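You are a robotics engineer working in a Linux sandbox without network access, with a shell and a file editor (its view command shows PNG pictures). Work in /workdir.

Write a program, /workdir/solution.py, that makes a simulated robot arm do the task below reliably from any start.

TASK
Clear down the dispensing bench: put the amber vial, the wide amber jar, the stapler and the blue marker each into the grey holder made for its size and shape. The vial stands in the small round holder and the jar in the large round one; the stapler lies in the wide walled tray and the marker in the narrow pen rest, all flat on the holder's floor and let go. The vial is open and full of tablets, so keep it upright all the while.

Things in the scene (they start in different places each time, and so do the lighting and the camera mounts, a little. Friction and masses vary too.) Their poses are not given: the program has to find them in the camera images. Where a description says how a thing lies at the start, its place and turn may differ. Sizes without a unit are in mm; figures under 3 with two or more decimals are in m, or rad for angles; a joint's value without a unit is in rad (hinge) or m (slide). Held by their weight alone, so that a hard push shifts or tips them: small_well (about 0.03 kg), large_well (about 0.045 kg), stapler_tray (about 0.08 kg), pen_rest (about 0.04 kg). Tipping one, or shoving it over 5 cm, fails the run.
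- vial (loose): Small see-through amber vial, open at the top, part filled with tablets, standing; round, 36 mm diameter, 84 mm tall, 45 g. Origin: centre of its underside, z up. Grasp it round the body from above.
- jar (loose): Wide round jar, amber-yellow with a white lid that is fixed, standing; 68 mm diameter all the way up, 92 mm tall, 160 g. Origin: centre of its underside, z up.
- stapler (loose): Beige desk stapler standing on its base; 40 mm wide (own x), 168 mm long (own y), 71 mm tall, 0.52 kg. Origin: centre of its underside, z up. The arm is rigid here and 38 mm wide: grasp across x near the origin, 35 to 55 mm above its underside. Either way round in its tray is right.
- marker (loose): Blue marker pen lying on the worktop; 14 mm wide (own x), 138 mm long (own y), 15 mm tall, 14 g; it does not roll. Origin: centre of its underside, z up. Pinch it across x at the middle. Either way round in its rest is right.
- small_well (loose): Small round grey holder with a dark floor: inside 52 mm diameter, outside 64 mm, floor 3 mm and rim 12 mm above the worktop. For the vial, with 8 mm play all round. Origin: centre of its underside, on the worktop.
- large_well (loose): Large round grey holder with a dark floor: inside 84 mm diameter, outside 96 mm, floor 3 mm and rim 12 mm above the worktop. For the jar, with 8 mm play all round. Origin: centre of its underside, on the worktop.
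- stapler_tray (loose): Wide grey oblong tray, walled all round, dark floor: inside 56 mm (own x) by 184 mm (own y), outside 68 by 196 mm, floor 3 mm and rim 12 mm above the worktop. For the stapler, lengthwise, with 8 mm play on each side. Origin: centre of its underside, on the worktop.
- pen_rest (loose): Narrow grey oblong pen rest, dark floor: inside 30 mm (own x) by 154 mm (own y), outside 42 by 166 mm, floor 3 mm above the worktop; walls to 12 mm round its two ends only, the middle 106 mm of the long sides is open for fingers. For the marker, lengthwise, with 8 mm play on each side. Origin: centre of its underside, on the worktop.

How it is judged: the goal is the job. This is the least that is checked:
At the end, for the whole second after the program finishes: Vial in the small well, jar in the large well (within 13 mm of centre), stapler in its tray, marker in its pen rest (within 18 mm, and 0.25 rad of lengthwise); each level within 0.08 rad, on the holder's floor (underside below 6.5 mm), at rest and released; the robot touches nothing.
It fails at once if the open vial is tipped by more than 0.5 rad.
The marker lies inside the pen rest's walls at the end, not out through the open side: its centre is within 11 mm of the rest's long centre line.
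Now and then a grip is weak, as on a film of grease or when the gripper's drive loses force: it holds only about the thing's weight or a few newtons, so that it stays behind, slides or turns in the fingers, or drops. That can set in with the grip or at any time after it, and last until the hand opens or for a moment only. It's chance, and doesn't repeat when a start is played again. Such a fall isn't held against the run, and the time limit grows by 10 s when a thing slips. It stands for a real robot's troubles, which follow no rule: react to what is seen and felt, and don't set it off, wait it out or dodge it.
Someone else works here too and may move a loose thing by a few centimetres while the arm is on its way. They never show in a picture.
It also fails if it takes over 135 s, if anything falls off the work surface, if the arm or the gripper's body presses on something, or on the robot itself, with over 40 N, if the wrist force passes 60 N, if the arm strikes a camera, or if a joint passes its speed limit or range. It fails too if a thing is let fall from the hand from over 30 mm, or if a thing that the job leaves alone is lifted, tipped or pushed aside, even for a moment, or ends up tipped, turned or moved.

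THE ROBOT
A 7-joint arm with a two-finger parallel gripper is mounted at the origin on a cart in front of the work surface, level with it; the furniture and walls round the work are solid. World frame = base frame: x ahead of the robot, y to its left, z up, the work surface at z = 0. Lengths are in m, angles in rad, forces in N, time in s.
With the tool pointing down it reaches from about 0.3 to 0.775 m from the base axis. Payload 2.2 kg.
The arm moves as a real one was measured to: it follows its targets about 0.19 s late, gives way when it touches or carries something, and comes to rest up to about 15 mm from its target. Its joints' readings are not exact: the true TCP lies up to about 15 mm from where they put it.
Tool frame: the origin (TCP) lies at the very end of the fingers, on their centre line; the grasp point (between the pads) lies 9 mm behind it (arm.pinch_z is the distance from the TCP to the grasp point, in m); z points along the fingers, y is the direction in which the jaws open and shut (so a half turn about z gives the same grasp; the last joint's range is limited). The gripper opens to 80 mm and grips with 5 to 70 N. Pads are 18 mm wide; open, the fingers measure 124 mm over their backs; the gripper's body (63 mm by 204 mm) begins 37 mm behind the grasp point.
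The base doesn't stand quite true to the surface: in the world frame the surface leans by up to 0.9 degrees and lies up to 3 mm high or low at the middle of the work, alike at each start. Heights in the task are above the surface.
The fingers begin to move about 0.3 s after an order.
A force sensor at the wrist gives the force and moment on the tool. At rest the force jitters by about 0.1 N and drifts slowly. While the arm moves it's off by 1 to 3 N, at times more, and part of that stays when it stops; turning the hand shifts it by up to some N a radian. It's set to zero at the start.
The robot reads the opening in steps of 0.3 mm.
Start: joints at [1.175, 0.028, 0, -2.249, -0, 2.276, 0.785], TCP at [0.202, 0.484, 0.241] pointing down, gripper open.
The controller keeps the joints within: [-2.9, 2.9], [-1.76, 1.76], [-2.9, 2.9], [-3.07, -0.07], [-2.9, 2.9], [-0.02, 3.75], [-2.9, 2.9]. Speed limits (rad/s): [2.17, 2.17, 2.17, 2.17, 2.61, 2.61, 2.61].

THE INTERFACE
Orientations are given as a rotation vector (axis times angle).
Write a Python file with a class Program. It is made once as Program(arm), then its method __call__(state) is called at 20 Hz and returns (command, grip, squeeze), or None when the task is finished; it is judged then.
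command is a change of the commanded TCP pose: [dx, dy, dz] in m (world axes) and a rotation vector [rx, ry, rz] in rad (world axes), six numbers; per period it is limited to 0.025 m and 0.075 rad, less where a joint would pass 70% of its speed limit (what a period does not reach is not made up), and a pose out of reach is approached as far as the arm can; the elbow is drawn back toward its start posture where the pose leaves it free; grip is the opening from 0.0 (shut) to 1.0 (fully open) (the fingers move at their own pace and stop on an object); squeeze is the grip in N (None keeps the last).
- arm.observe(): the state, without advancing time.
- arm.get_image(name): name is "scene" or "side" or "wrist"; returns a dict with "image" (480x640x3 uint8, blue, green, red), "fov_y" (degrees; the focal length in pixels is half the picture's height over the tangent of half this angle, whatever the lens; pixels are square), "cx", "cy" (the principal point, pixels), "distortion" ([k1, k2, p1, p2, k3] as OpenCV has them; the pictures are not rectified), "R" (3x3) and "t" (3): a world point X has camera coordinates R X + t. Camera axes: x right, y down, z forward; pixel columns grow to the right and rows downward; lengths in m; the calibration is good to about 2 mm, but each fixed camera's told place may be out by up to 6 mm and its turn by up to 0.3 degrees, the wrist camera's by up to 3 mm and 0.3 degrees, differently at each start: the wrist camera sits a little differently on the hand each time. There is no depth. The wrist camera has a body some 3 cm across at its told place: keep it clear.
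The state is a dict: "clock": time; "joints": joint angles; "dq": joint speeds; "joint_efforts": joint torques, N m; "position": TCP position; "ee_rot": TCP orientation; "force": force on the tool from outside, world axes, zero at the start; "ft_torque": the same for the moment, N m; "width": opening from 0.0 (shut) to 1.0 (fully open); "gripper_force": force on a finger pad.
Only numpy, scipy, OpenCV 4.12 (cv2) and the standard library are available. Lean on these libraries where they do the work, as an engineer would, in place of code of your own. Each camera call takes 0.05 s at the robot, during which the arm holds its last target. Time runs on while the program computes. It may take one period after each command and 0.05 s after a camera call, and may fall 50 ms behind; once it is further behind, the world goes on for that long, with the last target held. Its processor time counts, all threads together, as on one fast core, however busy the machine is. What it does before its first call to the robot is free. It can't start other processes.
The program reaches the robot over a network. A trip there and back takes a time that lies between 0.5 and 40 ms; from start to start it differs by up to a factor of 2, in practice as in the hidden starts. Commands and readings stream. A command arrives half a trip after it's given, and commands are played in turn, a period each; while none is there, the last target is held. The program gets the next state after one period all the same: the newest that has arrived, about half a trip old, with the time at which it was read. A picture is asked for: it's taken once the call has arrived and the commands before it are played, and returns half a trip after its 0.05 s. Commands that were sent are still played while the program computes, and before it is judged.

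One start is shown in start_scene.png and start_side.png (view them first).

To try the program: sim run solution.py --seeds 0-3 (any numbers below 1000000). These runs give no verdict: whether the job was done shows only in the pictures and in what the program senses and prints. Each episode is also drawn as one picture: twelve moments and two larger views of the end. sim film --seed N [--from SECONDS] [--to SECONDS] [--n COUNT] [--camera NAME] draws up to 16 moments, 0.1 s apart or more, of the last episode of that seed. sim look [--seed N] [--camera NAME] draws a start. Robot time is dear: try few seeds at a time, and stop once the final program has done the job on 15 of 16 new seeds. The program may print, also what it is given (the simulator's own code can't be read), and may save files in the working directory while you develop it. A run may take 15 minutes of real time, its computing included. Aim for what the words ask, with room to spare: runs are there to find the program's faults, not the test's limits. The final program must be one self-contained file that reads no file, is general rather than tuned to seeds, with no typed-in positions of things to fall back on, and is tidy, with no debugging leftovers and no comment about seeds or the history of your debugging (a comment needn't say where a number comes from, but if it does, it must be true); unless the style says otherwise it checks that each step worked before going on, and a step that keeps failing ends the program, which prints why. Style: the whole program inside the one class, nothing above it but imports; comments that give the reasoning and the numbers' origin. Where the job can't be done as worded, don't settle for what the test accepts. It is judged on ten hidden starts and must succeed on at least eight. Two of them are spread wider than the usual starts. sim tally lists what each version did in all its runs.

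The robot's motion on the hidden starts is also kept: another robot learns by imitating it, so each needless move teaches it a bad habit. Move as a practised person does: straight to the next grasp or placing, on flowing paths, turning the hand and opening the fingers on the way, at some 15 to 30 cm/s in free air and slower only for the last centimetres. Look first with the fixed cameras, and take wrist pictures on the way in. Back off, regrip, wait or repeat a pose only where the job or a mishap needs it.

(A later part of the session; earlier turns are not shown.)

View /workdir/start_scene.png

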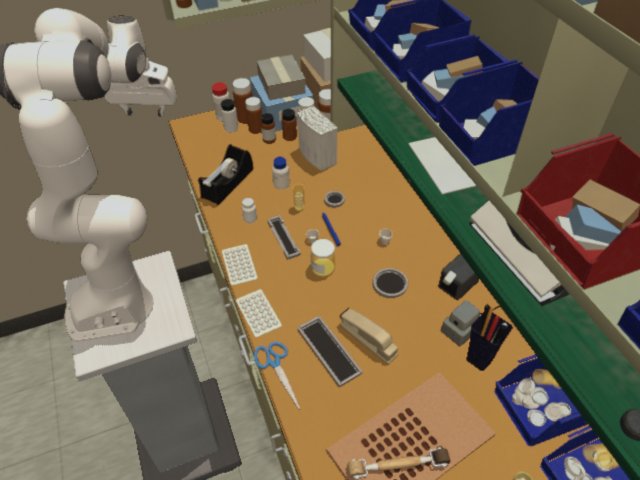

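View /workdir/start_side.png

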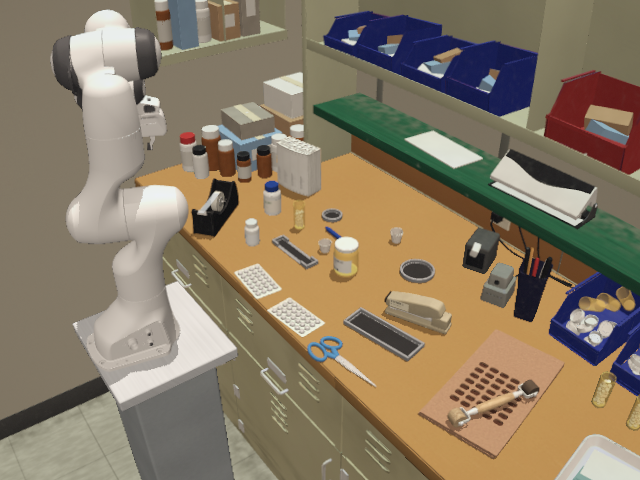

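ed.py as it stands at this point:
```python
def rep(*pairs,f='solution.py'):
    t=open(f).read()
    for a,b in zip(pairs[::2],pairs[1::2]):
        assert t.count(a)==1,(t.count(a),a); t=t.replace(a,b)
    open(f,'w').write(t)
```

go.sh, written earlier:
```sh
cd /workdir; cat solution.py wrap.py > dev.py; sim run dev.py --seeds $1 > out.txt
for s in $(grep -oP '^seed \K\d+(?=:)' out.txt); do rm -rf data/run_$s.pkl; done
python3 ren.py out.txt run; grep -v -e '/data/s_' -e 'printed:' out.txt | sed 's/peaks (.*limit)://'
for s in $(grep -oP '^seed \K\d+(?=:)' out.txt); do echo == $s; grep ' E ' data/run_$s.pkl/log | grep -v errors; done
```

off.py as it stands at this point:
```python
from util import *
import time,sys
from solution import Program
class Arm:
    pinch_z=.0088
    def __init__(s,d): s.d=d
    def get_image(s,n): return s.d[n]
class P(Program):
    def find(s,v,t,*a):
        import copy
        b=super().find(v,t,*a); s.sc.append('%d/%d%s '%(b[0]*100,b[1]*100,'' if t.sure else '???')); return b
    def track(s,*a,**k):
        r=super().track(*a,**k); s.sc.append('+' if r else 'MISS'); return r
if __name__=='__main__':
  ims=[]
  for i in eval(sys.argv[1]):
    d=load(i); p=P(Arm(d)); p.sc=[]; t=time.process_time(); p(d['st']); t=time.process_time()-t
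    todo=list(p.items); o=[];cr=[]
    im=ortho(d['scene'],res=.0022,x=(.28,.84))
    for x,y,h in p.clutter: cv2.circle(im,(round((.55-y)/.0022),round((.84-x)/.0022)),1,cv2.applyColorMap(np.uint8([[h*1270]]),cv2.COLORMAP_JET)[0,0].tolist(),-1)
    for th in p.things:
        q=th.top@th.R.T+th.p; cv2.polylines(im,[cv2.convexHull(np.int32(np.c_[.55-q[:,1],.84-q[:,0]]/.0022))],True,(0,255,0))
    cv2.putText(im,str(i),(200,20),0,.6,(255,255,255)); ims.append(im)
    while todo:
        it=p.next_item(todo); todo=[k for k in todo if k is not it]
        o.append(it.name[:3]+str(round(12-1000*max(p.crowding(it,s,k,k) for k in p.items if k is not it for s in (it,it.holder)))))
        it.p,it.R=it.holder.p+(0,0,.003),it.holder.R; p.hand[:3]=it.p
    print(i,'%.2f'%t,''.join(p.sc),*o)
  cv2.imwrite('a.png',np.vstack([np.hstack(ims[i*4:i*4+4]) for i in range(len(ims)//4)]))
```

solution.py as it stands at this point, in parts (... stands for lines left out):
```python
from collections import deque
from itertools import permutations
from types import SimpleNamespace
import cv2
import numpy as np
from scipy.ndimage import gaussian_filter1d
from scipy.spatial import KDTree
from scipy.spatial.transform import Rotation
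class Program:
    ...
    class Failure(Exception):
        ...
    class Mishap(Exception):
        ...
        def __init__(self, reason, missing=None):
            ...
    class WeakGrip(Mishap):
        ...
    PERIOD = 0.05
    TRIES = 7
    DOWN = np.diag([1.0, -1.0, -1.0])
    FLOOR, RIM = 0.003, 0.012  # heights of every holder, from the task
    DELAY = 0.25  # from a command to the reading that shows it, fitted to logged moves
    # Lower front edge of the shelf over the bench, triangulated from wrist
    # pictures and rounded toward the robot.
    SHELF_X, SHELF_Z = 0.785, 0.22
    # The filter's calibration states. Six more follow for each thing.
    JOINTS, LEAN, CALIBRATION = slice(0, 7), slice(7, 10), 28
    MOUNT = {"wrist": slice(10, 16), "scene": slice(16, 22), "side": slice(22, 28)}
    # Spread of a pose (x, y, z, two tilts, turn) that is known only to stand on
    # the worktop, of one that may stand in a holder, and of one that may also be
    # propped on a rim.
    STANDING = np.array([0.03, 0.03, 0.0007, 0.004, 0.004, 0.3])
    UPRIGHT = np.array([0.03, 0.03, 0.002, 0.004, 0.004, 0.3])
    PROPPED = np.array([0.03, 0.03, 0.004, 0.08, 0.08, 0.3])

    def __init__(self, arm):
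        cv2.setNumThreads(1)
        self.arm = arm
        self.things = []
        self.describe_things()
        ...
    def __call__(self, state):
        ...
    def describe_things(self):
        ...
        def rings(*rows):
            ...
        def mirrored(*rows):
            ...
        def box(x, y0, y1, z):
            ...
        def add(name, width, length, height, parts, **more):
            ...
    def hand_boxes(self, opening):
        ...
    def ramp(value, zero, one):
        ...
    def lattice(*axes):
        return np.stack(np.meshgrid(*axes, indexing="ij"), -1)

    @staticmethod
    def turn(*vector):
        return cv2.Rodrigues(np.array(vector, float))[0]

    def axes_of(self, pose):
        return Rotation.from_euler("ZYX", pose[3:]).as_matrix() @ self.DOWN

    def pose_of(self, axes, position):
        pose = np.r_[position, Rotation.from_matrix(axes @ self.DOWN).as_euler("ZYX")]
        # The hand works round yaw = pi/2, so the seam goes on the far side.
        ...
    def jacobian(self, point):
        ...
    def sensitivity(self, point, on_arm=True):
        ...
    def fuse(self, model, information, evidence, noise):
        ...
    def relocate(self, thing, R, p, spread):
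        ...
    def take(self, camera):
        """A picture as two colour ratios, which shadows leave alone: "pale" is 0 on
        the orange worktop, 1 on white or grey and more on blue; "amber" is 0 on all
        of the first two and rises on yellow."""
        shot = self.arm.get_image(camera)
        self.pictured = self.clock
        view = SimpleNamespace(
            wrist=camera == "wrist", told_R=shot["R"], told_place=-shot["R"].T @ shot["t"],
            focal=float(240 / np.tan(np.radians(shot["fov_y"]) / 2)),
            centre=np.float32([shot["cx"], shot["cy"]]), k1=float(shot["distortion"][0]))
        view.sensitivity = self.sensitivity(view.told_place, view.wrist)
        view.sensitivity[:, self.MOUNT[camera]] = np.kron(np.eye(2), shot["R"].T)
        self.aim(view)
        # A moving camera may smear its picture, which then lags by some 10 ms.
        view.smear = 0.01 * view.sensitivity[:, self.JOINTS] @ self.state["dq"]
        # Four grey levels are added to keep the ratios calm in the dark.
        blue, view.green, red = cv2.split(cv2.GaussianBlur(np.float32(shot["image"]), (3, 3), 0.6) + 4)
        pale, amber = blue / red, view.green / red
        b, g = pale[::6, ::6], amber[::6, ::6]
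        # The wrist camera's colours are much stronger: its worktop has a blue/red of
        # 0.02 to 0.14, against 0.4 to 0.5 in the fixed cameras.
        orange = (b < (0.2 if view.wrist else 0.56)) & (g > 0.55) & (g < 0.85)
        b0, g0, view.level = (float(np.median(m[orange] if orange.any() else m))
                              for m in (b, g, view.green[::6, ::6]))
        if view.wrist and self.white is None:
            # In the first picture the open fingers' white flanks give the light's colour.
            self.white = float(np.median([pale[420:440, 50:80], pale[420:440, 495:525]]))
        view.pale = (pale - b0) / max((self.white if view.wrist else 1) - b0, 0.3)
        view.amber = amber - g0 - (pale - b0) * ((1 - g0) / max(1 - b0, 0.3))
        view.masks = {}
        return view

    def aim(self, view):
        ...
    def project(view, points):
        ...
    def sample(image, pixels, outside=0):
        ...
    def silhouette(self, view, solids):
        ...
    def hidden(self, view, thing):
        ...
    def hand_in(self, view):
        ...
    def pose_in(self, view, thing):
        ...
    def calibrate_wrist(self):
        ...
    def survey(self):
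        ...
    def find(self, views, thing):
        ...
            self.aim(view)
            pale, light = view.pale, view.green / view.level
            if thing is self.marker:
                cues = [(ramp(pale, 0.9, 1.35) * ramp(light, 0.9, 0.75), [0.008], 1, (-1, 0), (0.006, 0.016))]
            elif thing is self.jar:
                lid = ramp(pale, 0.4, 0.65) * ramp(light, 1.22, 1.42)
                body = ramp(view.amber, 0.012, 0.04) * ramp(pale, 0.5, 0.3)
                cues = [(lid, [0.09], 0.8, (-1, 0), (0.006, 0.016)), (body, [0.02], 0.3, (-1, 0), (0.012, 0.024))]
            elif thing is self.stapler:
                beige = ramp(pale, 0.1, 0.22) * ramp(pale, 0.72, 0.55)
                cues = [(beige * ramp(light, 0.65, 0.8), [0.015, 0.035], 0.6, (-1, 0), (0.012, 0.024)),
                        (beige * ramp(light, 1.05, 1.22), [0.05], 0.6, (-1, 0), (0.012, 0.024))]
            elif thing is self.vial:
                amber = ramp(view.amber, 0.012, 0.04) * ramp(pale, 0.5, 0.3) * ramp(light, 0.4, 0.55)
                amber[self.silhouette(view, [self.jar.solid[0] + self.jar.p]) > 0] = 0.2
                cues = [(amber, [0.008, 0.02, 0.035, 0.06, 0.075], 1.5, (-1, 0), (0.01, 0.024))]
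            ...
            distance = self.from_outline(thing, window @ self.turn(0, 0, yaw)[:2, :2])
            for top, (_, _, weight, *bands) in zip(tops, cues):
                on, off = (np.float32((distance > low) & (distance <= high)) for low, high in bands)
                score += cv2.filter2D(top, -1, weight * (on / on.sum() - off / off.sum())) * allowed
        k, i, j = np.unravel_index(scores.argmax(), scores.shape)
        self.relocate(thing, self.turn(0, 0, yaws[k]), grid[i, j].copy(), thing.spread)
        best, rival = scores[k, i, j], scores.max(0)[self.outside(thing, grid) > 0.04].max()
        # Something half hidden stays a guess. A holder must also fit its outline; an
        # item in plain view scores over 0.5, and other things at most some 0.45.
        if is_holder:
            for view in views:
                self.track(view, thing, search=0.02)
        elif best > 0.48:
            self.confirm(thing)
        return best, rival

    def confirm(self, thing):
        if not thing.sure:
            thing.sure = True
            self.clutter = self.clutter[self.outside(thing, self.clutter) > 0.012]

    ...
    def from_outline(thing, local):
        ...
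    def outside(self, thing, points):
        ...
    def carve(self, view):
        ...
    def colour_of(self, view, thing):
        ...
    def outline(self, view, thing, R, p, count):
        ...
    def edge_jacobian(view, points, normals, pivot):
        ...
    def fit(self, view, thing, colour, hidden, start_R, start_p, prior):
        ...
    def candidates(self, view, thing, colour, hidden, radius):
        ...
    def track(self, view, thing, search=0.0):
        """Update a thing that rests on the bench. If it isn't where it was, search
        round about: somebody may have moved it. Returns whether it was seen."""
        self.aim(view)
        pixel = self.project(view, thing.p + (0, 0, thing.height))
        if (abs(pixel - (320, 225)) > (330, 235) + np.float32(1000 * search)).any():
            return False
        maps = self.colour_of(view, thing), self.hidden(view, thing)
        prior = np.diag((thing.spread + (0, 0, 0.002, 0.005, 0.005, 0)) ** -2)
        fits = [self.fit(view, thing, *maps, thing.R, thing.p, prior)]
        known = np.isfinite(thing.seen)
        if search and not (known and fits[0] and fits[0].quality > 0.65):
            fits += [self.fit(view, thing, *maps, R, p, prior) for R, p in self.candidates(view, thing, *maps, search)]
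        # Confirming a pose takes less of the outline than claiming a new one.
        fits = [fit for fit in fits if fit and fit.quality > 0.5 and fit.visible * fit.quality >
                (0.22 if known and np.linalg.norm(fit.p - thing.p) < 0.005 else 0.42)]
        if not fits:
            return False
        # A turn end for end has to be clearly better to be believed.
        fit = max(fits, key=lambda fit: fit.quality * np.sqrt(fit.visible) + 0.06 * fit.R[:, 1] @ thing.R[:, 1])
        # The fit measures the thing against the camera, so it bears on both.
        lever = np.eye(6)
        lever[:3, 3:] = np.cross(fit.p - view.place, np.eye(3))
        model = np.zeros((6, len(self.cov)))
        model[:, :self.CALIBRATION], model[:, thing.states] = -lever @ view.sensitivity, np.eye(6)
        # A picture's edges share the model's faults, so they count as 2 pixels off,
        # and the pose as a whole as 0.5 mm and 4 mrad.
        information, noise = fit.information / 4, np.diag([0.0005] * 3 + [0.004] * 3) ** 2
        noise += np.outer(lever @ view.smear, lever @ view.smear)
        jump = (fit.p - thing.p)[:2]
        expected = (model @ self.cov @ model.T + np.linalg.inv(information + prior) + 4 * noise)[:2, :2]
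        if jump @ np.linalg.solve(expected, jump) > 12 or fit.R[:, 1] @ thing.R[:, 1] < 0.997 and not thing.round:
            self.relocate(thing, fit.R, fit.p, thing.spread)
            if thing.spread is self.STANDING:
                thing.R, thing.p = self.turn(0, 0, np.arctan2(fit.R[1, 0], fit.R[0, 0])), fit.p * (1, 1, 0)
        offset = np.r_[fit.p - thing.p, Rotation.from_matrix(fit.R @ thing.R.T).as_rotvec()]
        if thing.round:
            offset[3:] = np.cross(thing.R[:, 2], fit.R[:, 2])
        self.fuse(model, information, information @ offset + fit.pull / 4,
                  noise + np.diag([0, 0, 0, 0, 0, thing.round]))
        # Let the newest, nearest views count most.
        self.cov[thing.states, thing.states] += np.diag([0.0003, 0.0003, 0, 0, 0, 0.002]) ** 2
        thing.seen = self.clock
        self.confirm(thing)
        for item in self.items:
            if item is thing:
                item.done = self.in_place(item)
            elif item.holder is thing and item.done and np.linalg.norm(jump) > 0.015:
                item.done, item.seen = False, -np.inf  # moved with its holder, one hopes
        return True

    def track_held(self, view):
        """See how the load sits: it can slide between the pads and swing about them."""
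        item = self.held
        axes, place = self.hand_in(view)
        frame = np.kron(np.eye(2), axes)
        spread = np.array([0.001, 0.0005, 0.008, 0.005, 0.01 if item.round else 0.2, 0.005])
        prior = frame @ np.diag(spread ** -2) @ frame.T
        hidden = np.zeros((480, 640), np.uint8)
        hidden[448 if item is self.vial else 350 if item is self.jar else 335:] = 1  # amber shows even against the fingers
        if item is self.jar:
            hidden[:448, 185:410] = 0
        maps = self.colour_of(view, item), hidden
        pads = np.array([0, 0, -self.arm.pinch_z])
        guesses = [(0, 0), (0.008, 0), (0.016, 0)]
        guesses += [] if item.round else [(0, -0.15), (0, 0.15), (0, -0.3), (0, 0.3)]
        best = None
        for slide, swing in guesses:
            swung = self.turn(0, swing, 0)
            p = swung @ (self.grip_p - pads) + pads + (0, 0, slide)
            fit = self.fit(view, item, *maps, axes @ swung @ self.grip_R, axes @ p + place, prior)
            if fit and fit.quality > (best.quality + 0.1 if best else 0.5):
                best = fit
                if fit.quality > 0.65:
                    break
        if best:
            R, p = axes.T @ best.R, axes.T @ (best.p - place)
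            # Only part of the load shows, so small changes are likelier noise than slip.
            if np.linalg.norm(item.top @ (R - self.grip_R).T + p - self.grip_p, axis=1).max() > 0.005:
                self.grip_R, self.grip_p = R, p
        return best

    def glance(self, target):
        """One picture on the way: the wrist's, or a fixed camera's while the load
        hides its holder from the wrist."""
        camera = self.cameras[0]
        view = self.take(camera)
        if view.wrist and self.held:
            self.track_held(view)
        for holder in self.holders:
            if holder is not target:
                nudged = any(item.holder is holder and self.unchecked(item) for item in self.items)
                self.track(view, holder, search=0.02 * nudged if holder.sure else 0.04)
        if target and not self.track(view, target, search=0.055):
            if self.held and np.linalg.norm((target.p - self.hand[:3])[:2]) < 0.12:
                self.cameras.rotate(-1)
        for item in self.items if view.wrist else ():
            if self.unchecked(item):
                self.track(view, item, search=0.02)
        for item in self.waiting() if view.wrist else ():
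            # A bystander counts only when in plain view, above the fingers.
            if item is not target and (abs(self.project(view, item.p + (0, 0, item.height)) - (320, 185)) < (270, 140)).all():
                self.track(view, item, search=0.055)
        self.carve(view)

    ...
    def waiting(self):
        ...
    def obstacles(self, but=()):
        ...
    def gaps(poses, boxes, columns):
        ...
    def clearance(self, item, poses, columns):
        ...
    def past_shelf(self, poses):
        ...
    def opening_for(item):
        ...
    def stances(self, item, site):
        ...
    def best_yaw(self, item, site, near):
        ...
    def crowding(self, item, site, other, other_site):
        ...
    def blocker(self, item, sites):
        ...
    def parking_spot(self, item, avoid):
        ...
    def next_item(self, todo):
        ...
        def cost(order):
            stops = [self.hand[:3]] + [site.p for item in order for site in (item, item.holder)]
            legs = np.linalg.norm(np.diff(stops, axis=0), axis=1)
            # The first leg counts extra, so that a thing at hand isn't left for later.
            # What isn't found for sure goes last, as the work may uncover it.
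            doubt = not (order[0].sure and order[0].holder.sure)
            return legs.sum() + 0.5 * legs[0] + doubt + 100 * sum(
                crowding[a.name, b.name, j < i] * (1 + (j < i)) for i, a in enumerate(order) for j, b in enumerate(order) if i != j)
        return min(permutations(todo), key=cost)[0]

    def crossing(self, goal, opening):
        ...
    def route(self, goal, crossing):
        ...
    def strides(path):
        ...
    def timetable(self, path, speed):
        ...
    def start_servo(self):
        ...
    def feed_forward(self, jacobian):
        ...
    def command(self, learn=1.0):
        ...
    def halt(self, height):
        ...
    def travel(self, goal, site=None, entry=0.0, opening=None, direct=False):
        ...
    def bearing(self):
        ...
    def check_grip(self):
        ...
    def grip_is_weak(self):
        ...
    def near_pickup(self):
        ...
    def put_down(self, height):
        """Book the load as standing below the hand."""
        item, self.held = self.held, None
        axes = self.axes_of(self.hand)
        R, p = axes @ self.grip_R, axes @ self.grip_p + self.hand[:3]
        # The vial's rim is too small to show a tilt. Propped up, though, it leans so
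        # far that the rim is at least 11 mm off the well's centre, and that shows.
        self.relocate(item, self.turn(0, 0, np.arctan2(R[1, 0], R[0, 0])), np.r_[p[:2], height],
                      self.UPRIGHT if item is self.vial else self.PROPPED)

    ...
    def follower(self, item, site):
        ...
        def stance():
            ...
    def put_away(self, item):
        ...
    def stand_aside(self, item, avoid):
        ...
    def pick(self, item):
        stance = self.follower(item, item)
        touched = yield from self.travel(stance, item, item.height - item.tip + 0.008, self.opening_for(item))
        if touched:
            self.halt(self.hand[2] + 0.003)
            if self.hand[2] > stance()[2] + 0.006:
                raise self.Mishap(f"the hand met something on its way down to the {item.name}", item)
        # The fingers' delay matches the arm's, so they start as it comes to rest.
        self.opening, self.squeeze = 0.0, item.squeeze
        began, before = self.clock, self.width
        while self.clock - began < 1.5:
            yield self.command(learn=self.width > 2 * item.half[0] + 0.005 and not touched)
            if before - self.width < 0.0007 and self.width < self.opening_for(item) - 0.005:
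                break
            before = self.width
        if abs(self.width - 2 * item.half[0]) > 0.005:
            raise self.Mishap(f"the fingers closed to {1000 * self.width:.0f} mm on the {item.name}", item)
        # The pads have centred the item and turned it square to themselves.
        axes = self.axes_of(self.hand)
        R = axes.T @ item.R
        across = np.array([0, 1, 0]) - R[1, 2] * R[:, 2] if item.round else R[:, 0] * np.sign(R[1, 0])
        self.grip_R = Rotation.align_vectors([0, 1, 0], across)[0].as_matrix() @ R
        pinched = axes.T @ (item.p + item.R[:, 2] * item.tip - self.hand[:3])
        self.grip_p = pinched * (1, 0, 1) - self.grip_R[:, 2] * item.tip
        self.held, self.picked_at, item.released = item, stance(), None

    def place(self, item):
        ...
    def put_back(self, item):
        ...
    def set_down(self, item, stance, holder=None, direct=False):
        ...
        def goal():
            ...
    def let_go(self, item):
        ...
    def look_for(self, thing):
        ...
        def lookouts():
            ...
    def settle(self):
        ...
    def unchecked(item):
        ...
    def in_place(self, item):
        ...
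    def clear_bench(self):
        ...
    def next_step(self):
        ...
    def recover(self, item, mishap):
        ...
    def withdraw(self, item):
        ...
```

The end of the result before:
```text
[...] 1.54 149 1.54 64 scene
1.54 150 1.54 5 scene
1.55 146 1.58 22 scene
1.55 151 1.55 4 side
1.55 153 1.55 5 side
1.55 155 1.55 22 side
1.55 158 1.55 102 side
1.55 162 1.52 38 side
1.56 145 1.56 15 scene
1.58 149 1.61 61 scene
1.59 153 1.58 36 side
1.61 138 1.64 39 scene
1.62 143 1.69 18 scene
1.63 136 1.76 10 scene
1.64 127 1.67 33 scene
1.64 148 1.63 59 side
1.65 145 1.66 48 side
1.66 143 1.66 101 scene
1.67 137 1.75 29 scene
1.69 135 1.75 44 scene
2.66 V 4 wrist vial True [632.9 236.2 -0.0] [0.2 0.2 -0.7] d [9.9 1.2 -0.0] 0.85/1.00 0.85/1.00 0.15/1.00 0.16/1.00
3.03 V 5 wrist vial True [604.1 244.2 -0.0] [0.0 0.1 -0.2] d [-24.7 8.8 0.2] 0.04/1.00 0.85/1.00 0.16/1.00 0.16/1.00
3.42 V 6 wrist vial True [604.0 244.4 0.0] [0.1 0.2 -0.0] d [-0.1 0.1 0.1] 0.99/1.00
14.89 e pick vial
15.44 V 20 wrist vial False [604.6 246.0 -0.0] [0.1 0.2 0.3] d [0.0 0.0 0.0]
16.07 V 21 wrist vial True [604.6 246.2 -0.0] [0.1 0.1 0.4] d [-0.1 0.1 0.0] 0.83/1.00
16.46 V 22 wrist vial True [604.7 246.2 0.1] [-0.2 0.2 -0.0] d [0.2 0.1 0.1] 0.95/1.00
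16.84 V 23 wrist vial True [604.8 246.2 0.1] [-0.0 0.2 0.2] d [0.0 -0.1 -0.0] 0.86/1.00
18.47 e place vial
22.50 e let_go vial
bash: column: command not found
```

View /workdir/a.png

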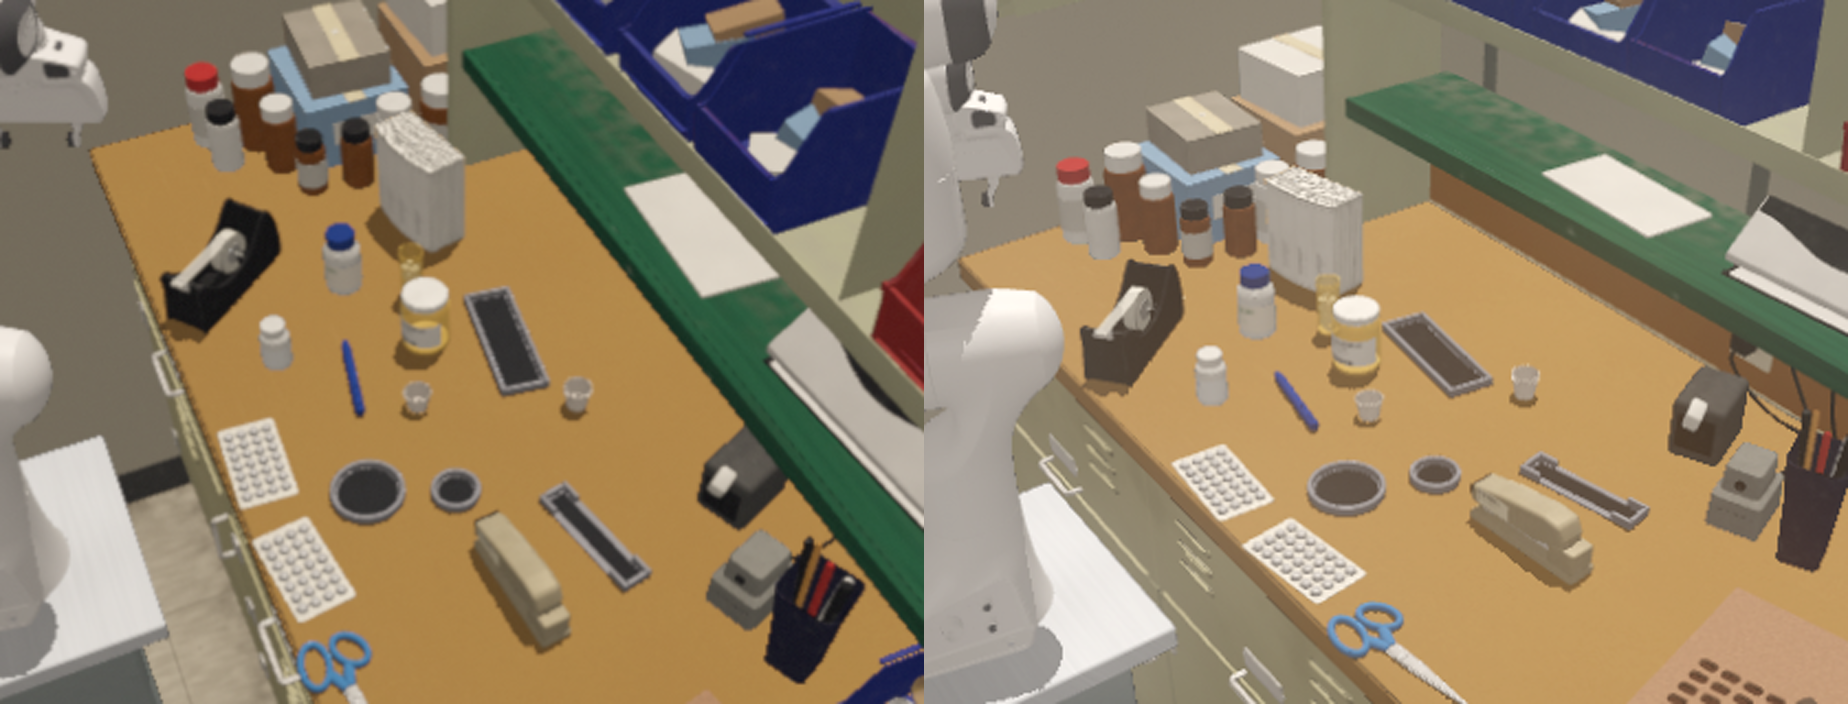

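```bash
cd /workdir && grep -n 'rival' solution.py; OPENBLAS_NUM_THREADS=1 python3 off.py '[*range(72),100,101,102,103]' | awk '{print $1,$2,$3,$4,$9,$10}' | paste - - -
```

```text
414:        best, rival = scores[k, i, j], scores.max(0)[self.outside(thing, grid) > 0.04].max()
422:        return best, rival
0 0.87 67/16 74/31 80/29 72/19	1 1.01 82/21 74/30 88/29 87/22	2 0.91 85/18 65/33 90/28 85/37
3 0.93 88/17 70/31 81/28 76/21	4 0.98 86/15 68/31 74/29 78/30	5 0.98 82/15 79/33 82/28 75/28
6 0.92 87/20 53/32 84/29 68/28	7 0.93 71/16 59/32 77/29 73/25	8 0.91 78/15 62/25 68/28 83/30
9 0.90 82/15 73/31 80/30 74/36	10 0.95 79/27 81/29 78/27 97/28	11 0.96 80/22 69/31 80/29 91/37
12 0.94 81/17 68/30 85/27 80/28	13 0.87 90/19 68/31 81/27 86/24	14 0.92 61/20 85/30 77/29 89/43
15 1.01 88/15 57/31 66/29 91/43	16 0.98 72/15 75/30 87/28 81/27	17 0.95 68/19 76/28 81/28 95/44
18 0.93 65/19 73/30 77/28 73/24	19 0.91 76/28 57/31 79/29 98/30	20 0.90 86/41 75/31 86/28 108/44
21 0.87 76/17 74/29 80/28 87/32	22 0.89 77/16 65/31 72/28 80/41	23 0.95 85/16 77/30 80/29 59/32
24 0.88 83/10 66/31 90/28 71/27	25 0.92 65/20 58/31 76/28 87/32	26 0.99 91/20 69/30 82/28 95/40
27 0.93 92/23 74/31 76/28 92/34	28 0.97 85/18 60/31 85/29 91/41	29 0.94 84/26 80/29 77/29 97/42
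30 0.87 93/33 76/32 80/28 103/41	31 0.95 82/14 62/30 77/34 76/39	32 0.90 60/14 56/32 81/28 78/35
33 0.94 72/24 70/31 84/28 102/40	34 0.91 84/18 66/29 49/26 85/18	35 0.94 83/20 76/30 83/28 89/38
36 0.86 83/16 72/31 75/28 82/35	37 0.89 87/17 72/31 78/28 79/29	38 0.99 64/13 59/31 77/29 58/33
39 0.84 87/16 77/32 56/28 85/42	40 0.85 81/17 60/30 83/28 76/32	41 0.93 72/17 76/31 77/27 79/27
42 0.94 72/18 73/31 87/29 88/37	43 1.00 76/18 64/26 77/29 92/39	44 0.97 85/20 73/30 75/29 95/33
45 0.95 69/22 75/32 82/28 66/35	46 1.01 63/22 76/29 67/29 88/37	47 1.06 80/18 65/32 75/28 87/29
48 0.96 64/15 67/29 75/27 86/37	49 0.88 84/19 66/30 76/30 79/42	50 0.87 69/15 78/31 75/28 66/22
51 0.88 67/16 72/31 72/28 78/35	52 0.87 92/27 73/31 83/27 102/45	53 0.86 70/24 69/29 79/27 96/41
54 0.91 88/21 66/31 82/29 90/34	55 0.89 78/21 63/31 66/26 82/25	56 0.88 82/23 69/30 87/28 102/37
57 0.88 60/24 52/31 88/29 89/30	58 0.88 95/33 87/32 77/29 104/43	59 0.97 87/23 60/31 84/29 89/28
60 0.90 84/18 75/31 76/29 89/34	61 0.91 77/15 65/28 76/29 73/31	62 0.97 69/15 75/30 84/29 89/36
63 0.87 90/28 82/31 85/30 103/35	64 0.86 65/17 59/32 79/28 79/25	65 0.84 72/34 89/28 77/28 107/33
66 0.94 73/15 67/30 76/28 74/38	67 0.90 84/17 72/31 73/28 88/36	68 0.93 72/24 68/32 79/28 95/24
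69 0.94 84/17 70/31 79/28 57/29	70 0.93 75/28 74/32 86/28 96/40	71 0.96 89/22 77/31 71/28 90/36
100 0.98 71/14 67/30 82/28 76/36	101 1.00 84/17 72/31 76/29 91/35	102 0.93 51/16 71/28 74/29 36/24???
103 0.97 47/15??? 59/28 85/35 69/22
```

```bash
cd /workdir && python3 - <<'E'
from ed import rep
rep(
'''    # the worktop, of one that may stand in a holder, and of one that may also be
    # propped on a rim.
''','''    # a level surface, and of one that may also be propped on a rim.
''',
'''    UPRIGHT = np.array([0.03, 0.03, 0.002, 0.004, 0.004, 0.3])
''','',
'0.004, 0.08, 0.08, 0.3])','0.004, 0.05, 0.05, 0.3])',
'''                thing.R, thing.p = self.turn(0, 0, np.arctan2(fit.R[1, 0], fit.R[0, 0])), fit.p * (1, 1, 0)
''','''                self.relocate(thing, self.levelled(fit.R), np.r_[fit.p[:2], thing.p[2]], thing.spread)
            else:
                self.relocate(thing, fit.R, fit.p, thing.spread)
''',
'''        if jump @ np.linalg.solve(expected, jump) > 12 or fit.R[:, 1] @ thing.R[:, 1] < 0.997 and not thing.round:
            self.relocate(thing, fit.R, fit.p, thing.spread)
''','''        # Beyond 3.5 standard deviations, or turned by over 4 degrees, it has moved.
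        turned = not thing.round and fit.R[:, 1] @ thing.R[:, 1] < 0.997
        if turned or jump @ np.linalg.solve(expected, jump) > 3.5 ** 2:
''',
'''    def axes_of(self, pose):''','''    def levelled(self, R):
        return self.turn(0, 0, np.arctan2(R[1, 0], R[0, 0]))

    def axes_of(self, pose):''',
'''        # Something half hidden stays a guess. A holder must also fit its outline; an
        # item in plain view scores over 0.5, and other things at most some 0.45.
''','''        # Something half hidden stays a guess. A holder must also fit its outline. An
        # item in plain view scores some 0.5 to 1, well ahead of anything else.
''',
'elif best > 0.48:','elif best > max(0.4, 1.5 * rival):',
'''            self.confirm(thing)
        return best, rival
''','''            self.confirm(thing)
''',
'''                self.grip_R, self.grip_p = R, p
        return best
''','''                self.grip_R, self.grip_p = R, p
''',
'''        # The vial's rim is too small to show a tilt. Propped up, though, it leans so
        # far that the rim is at least 11 mm off the well's centre, and that shows.
        self.relocate(item, self.turn(0, 0, np.arctan2(R[1, 0], R[0, 0])), np.r_[p[:2], height],
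                      self.UPRIGHT if item is self.vial else self.PROPPED)
''','''        self.relocate(item, self.levelled(R), np.r_[p[:2], height], self.STANDING)
        # It may be propped on whatever is near; the longer the fall, the farther it strays.
        # The vial's rim is too small to show a tilt. Propped in its well, though, it
        # leans so far that the rim is 11 mm off centre, and that shows.
        if item is not self.vial and self.outside(item, self.obstacles(but=[item])).min() < 0.005 + p[2]:
            self.relocate(item, item.R, item.p, self.PROPPED)
''',
'''        self.held, self.picked_at, item.released = item, stance(), None
''','''        self.held, self.picked_at = item, stance()
        item.released, item.done = None, False
''',
'''            if item is thing:
                item.done = self.in_place(item)
            elif item.holder is thing and item.done and np.linalg.norm(jump) > 0.015:
                item.done, item.seen = False, -np.inf  # moved with its holder, one hopes
''','''            if item is thing:
                item.done = self.in_place(item)
            elif item.holder is thing and item.done and np.linalg.norm(jump) > 0.015:
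                item.done, item.seen = False, -np.inf  # its holder has moved: check it again
''',
'''        the orange worktop, 1 on white or grey and more on blue; "amber" is 0 on all
        of the first two and rises on yellow."""''','''        the orange worktop, 1 on white or grey and more on blue; "amber" is 0 on the
        worktop, white and grey alike, and rises on yellow."""''',
'''        hidden = np.zeros((480, 640), np.uint8)
        hidden[448 if item is self.vial else 350 if item is self.jar else 335:] = 1  # amber shows even against the fingers
        if item is self.jar:
''','''        # The fingers fill the picture from about row 350 and the body from row 448. The
        # vial's rim shows even against the fingers, and the jar's lid between them.
        hidden = np.zeros((480, 640), np.uint8)
        hidden[448 if item is self.vial else 350 if item is self.jar else 335:] = 1
        if item is self.jar:
''',
'''            if item is not target and (abs(self.project(view, item.p + (0, 0, item.height)) - (320, 185)) < (270, 140)).all():
''','''            pixel = self.project(view, item.p + (0, 0, item.height))
            if item is not target and (abs(pixel - (320, 185)) < (270, 140)).all():
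''',
'''                crowding[a.name, b.name, j < i] * (1 + (j < i)) for i, a in enumerate(order) for j, b in enumerate(order) if i != j)
''','''                crowding[a.name, b.name, j < i] * (1 + (j < i))
                for i, a in enumerate(order) for j, b in enumerate(order) if i != j)
''',
'''                cues = [(lid, [0.09], 0.8, (-1, 0), (0.006, 0.016)), (body, [0.02], 0.3, (-1, 0), (0.012, 0.024))]
''','''                cues = [(lid, [0.09], 0.8, (-1, 0), (0.006, 0.016)),
                        (body, [0.02], 0.3, (-1, 0), (0.012, 0.024))]
''',
)
rep("s.sc.append('%d/%d%s '%(b[0]*100,b[1]*100,'' if t.sure else '???'))","s.sc.append('ok ' if t.sure else '??? ')",f='off.py')
E
cat > fault.py <<'E'

# Development only: provoke the recovery paths with our own commands.
Logged=Program
class Program(Logged):
    todo={'jar','stapler','marker'}; until=0; rim={'stapler','jar'}
    def __call__(s,st):
        r=super().__call__(st)
        if r is None: return r
        h=s.held
        if h and h.name in s.todo and np.linalg.norm((s.hand[:3]-h.p)[:2])>.012:
            s.todo.discard(h.name); s.until=s.clock+.3; s.w=s.width+.004; s.L('E INJECT drop',h.name,s.V(s.hand))
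        if s.clock<s.until: r=(r[0],s.w/.08,r[2])
        return r
E
sed 's/solution.py wrap.py/solution.py wrap.py fault.py/' go.sh > gof.sh; bash gof.sh 100,102
```

```text
seed 100: ran (42.43 s, 1.4 s of it while the program computed)
   {'wrist_N': 10.16, 'joint_speed': 0.29}
    Trying again: the stapler slipped out of the fingers.
    Trying again: the hand met something on its way down to the stapler.
    Trying again: the hand met something on its way down to the stapler.
    Trying again: the hand met something on its way down to the stapler.
    Trying again: the fingers closed to 11 mm on the stapler.
    Trying again: the fingers closed to 10 mm on the stapler.
    Stopping: the fingers closed to 11 mm on the stapler, after 7 tries.
seed 102: ran (32.33 s, 0.87 s of it while the program computed)
   {'wrist_N': 2.79, 'joint_speed': 0.28}; upsets: ['vial was moved 26 mm at 2.8 s']
    Trying again: the jar slipped out of the fingers.
    Trying again: the fingers closed to 1 mm on the jar.
    Trying again: the fingers closed to 1 mm on the jar.
    Trying again: the fingers closed to 1 mm on the jar.
    Trying again: the fingers closed to 1 mm on the jar.
    Trying again: the fingers closed to 1 mm on the jar.
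    Stopping: the fingers closed to 1 mm on the jar, after 7 tries.
seed 100 drawn, picture: /workdir/pics/film_103_100.png
seed 102 drawn, picture: /workdir/pics/film_103_102.png
2 run
== 100
8.70 E check vial [1.8 -1.4 4.2] tilt 0.002 yaw 0.000 True
12.62 E INJECT drop stapler [538.0 -220.4 92.4 1615.8 5.9 -6.8]
13.47 E MISHAP the stapler slipped out of the fingers
18.38 E MISHAP the hand met something on its way down to the stapler
23.12 E MISHAP the hand met something on its way down to the stapler
27.77 E MISHAP the hand met something on its way down to the stapler
33.42 E MISHAP the fingers closed to 11 mm on the stapler
37.29 E MISHAP the fingers closed to 10 mm on the stapler
41.10 E MISHAP the fingers closed to 11 mm on the stapler
== 102
5.61 E INJECT drop jar [597.0 123.1 123.7 1403.9 -0.6 -7.8]
6.39 E MISHAP the jar slipped out of the fingers
10.70 E MISHAP the fingers closed to 1 mm on the jar
14.77 E MISHAP the fingers closed to 1 mm on the jar
18.82 E MISHAP the fingers closed to 1 mm on the jar
22.88 E MISHAP the fingers closed to 1 mm on the jar
26.95 E MISHAP the fingers closed to 1 mm on the jar
31.01 E MISHAP the fingers closed to 1 mm on the jar
```

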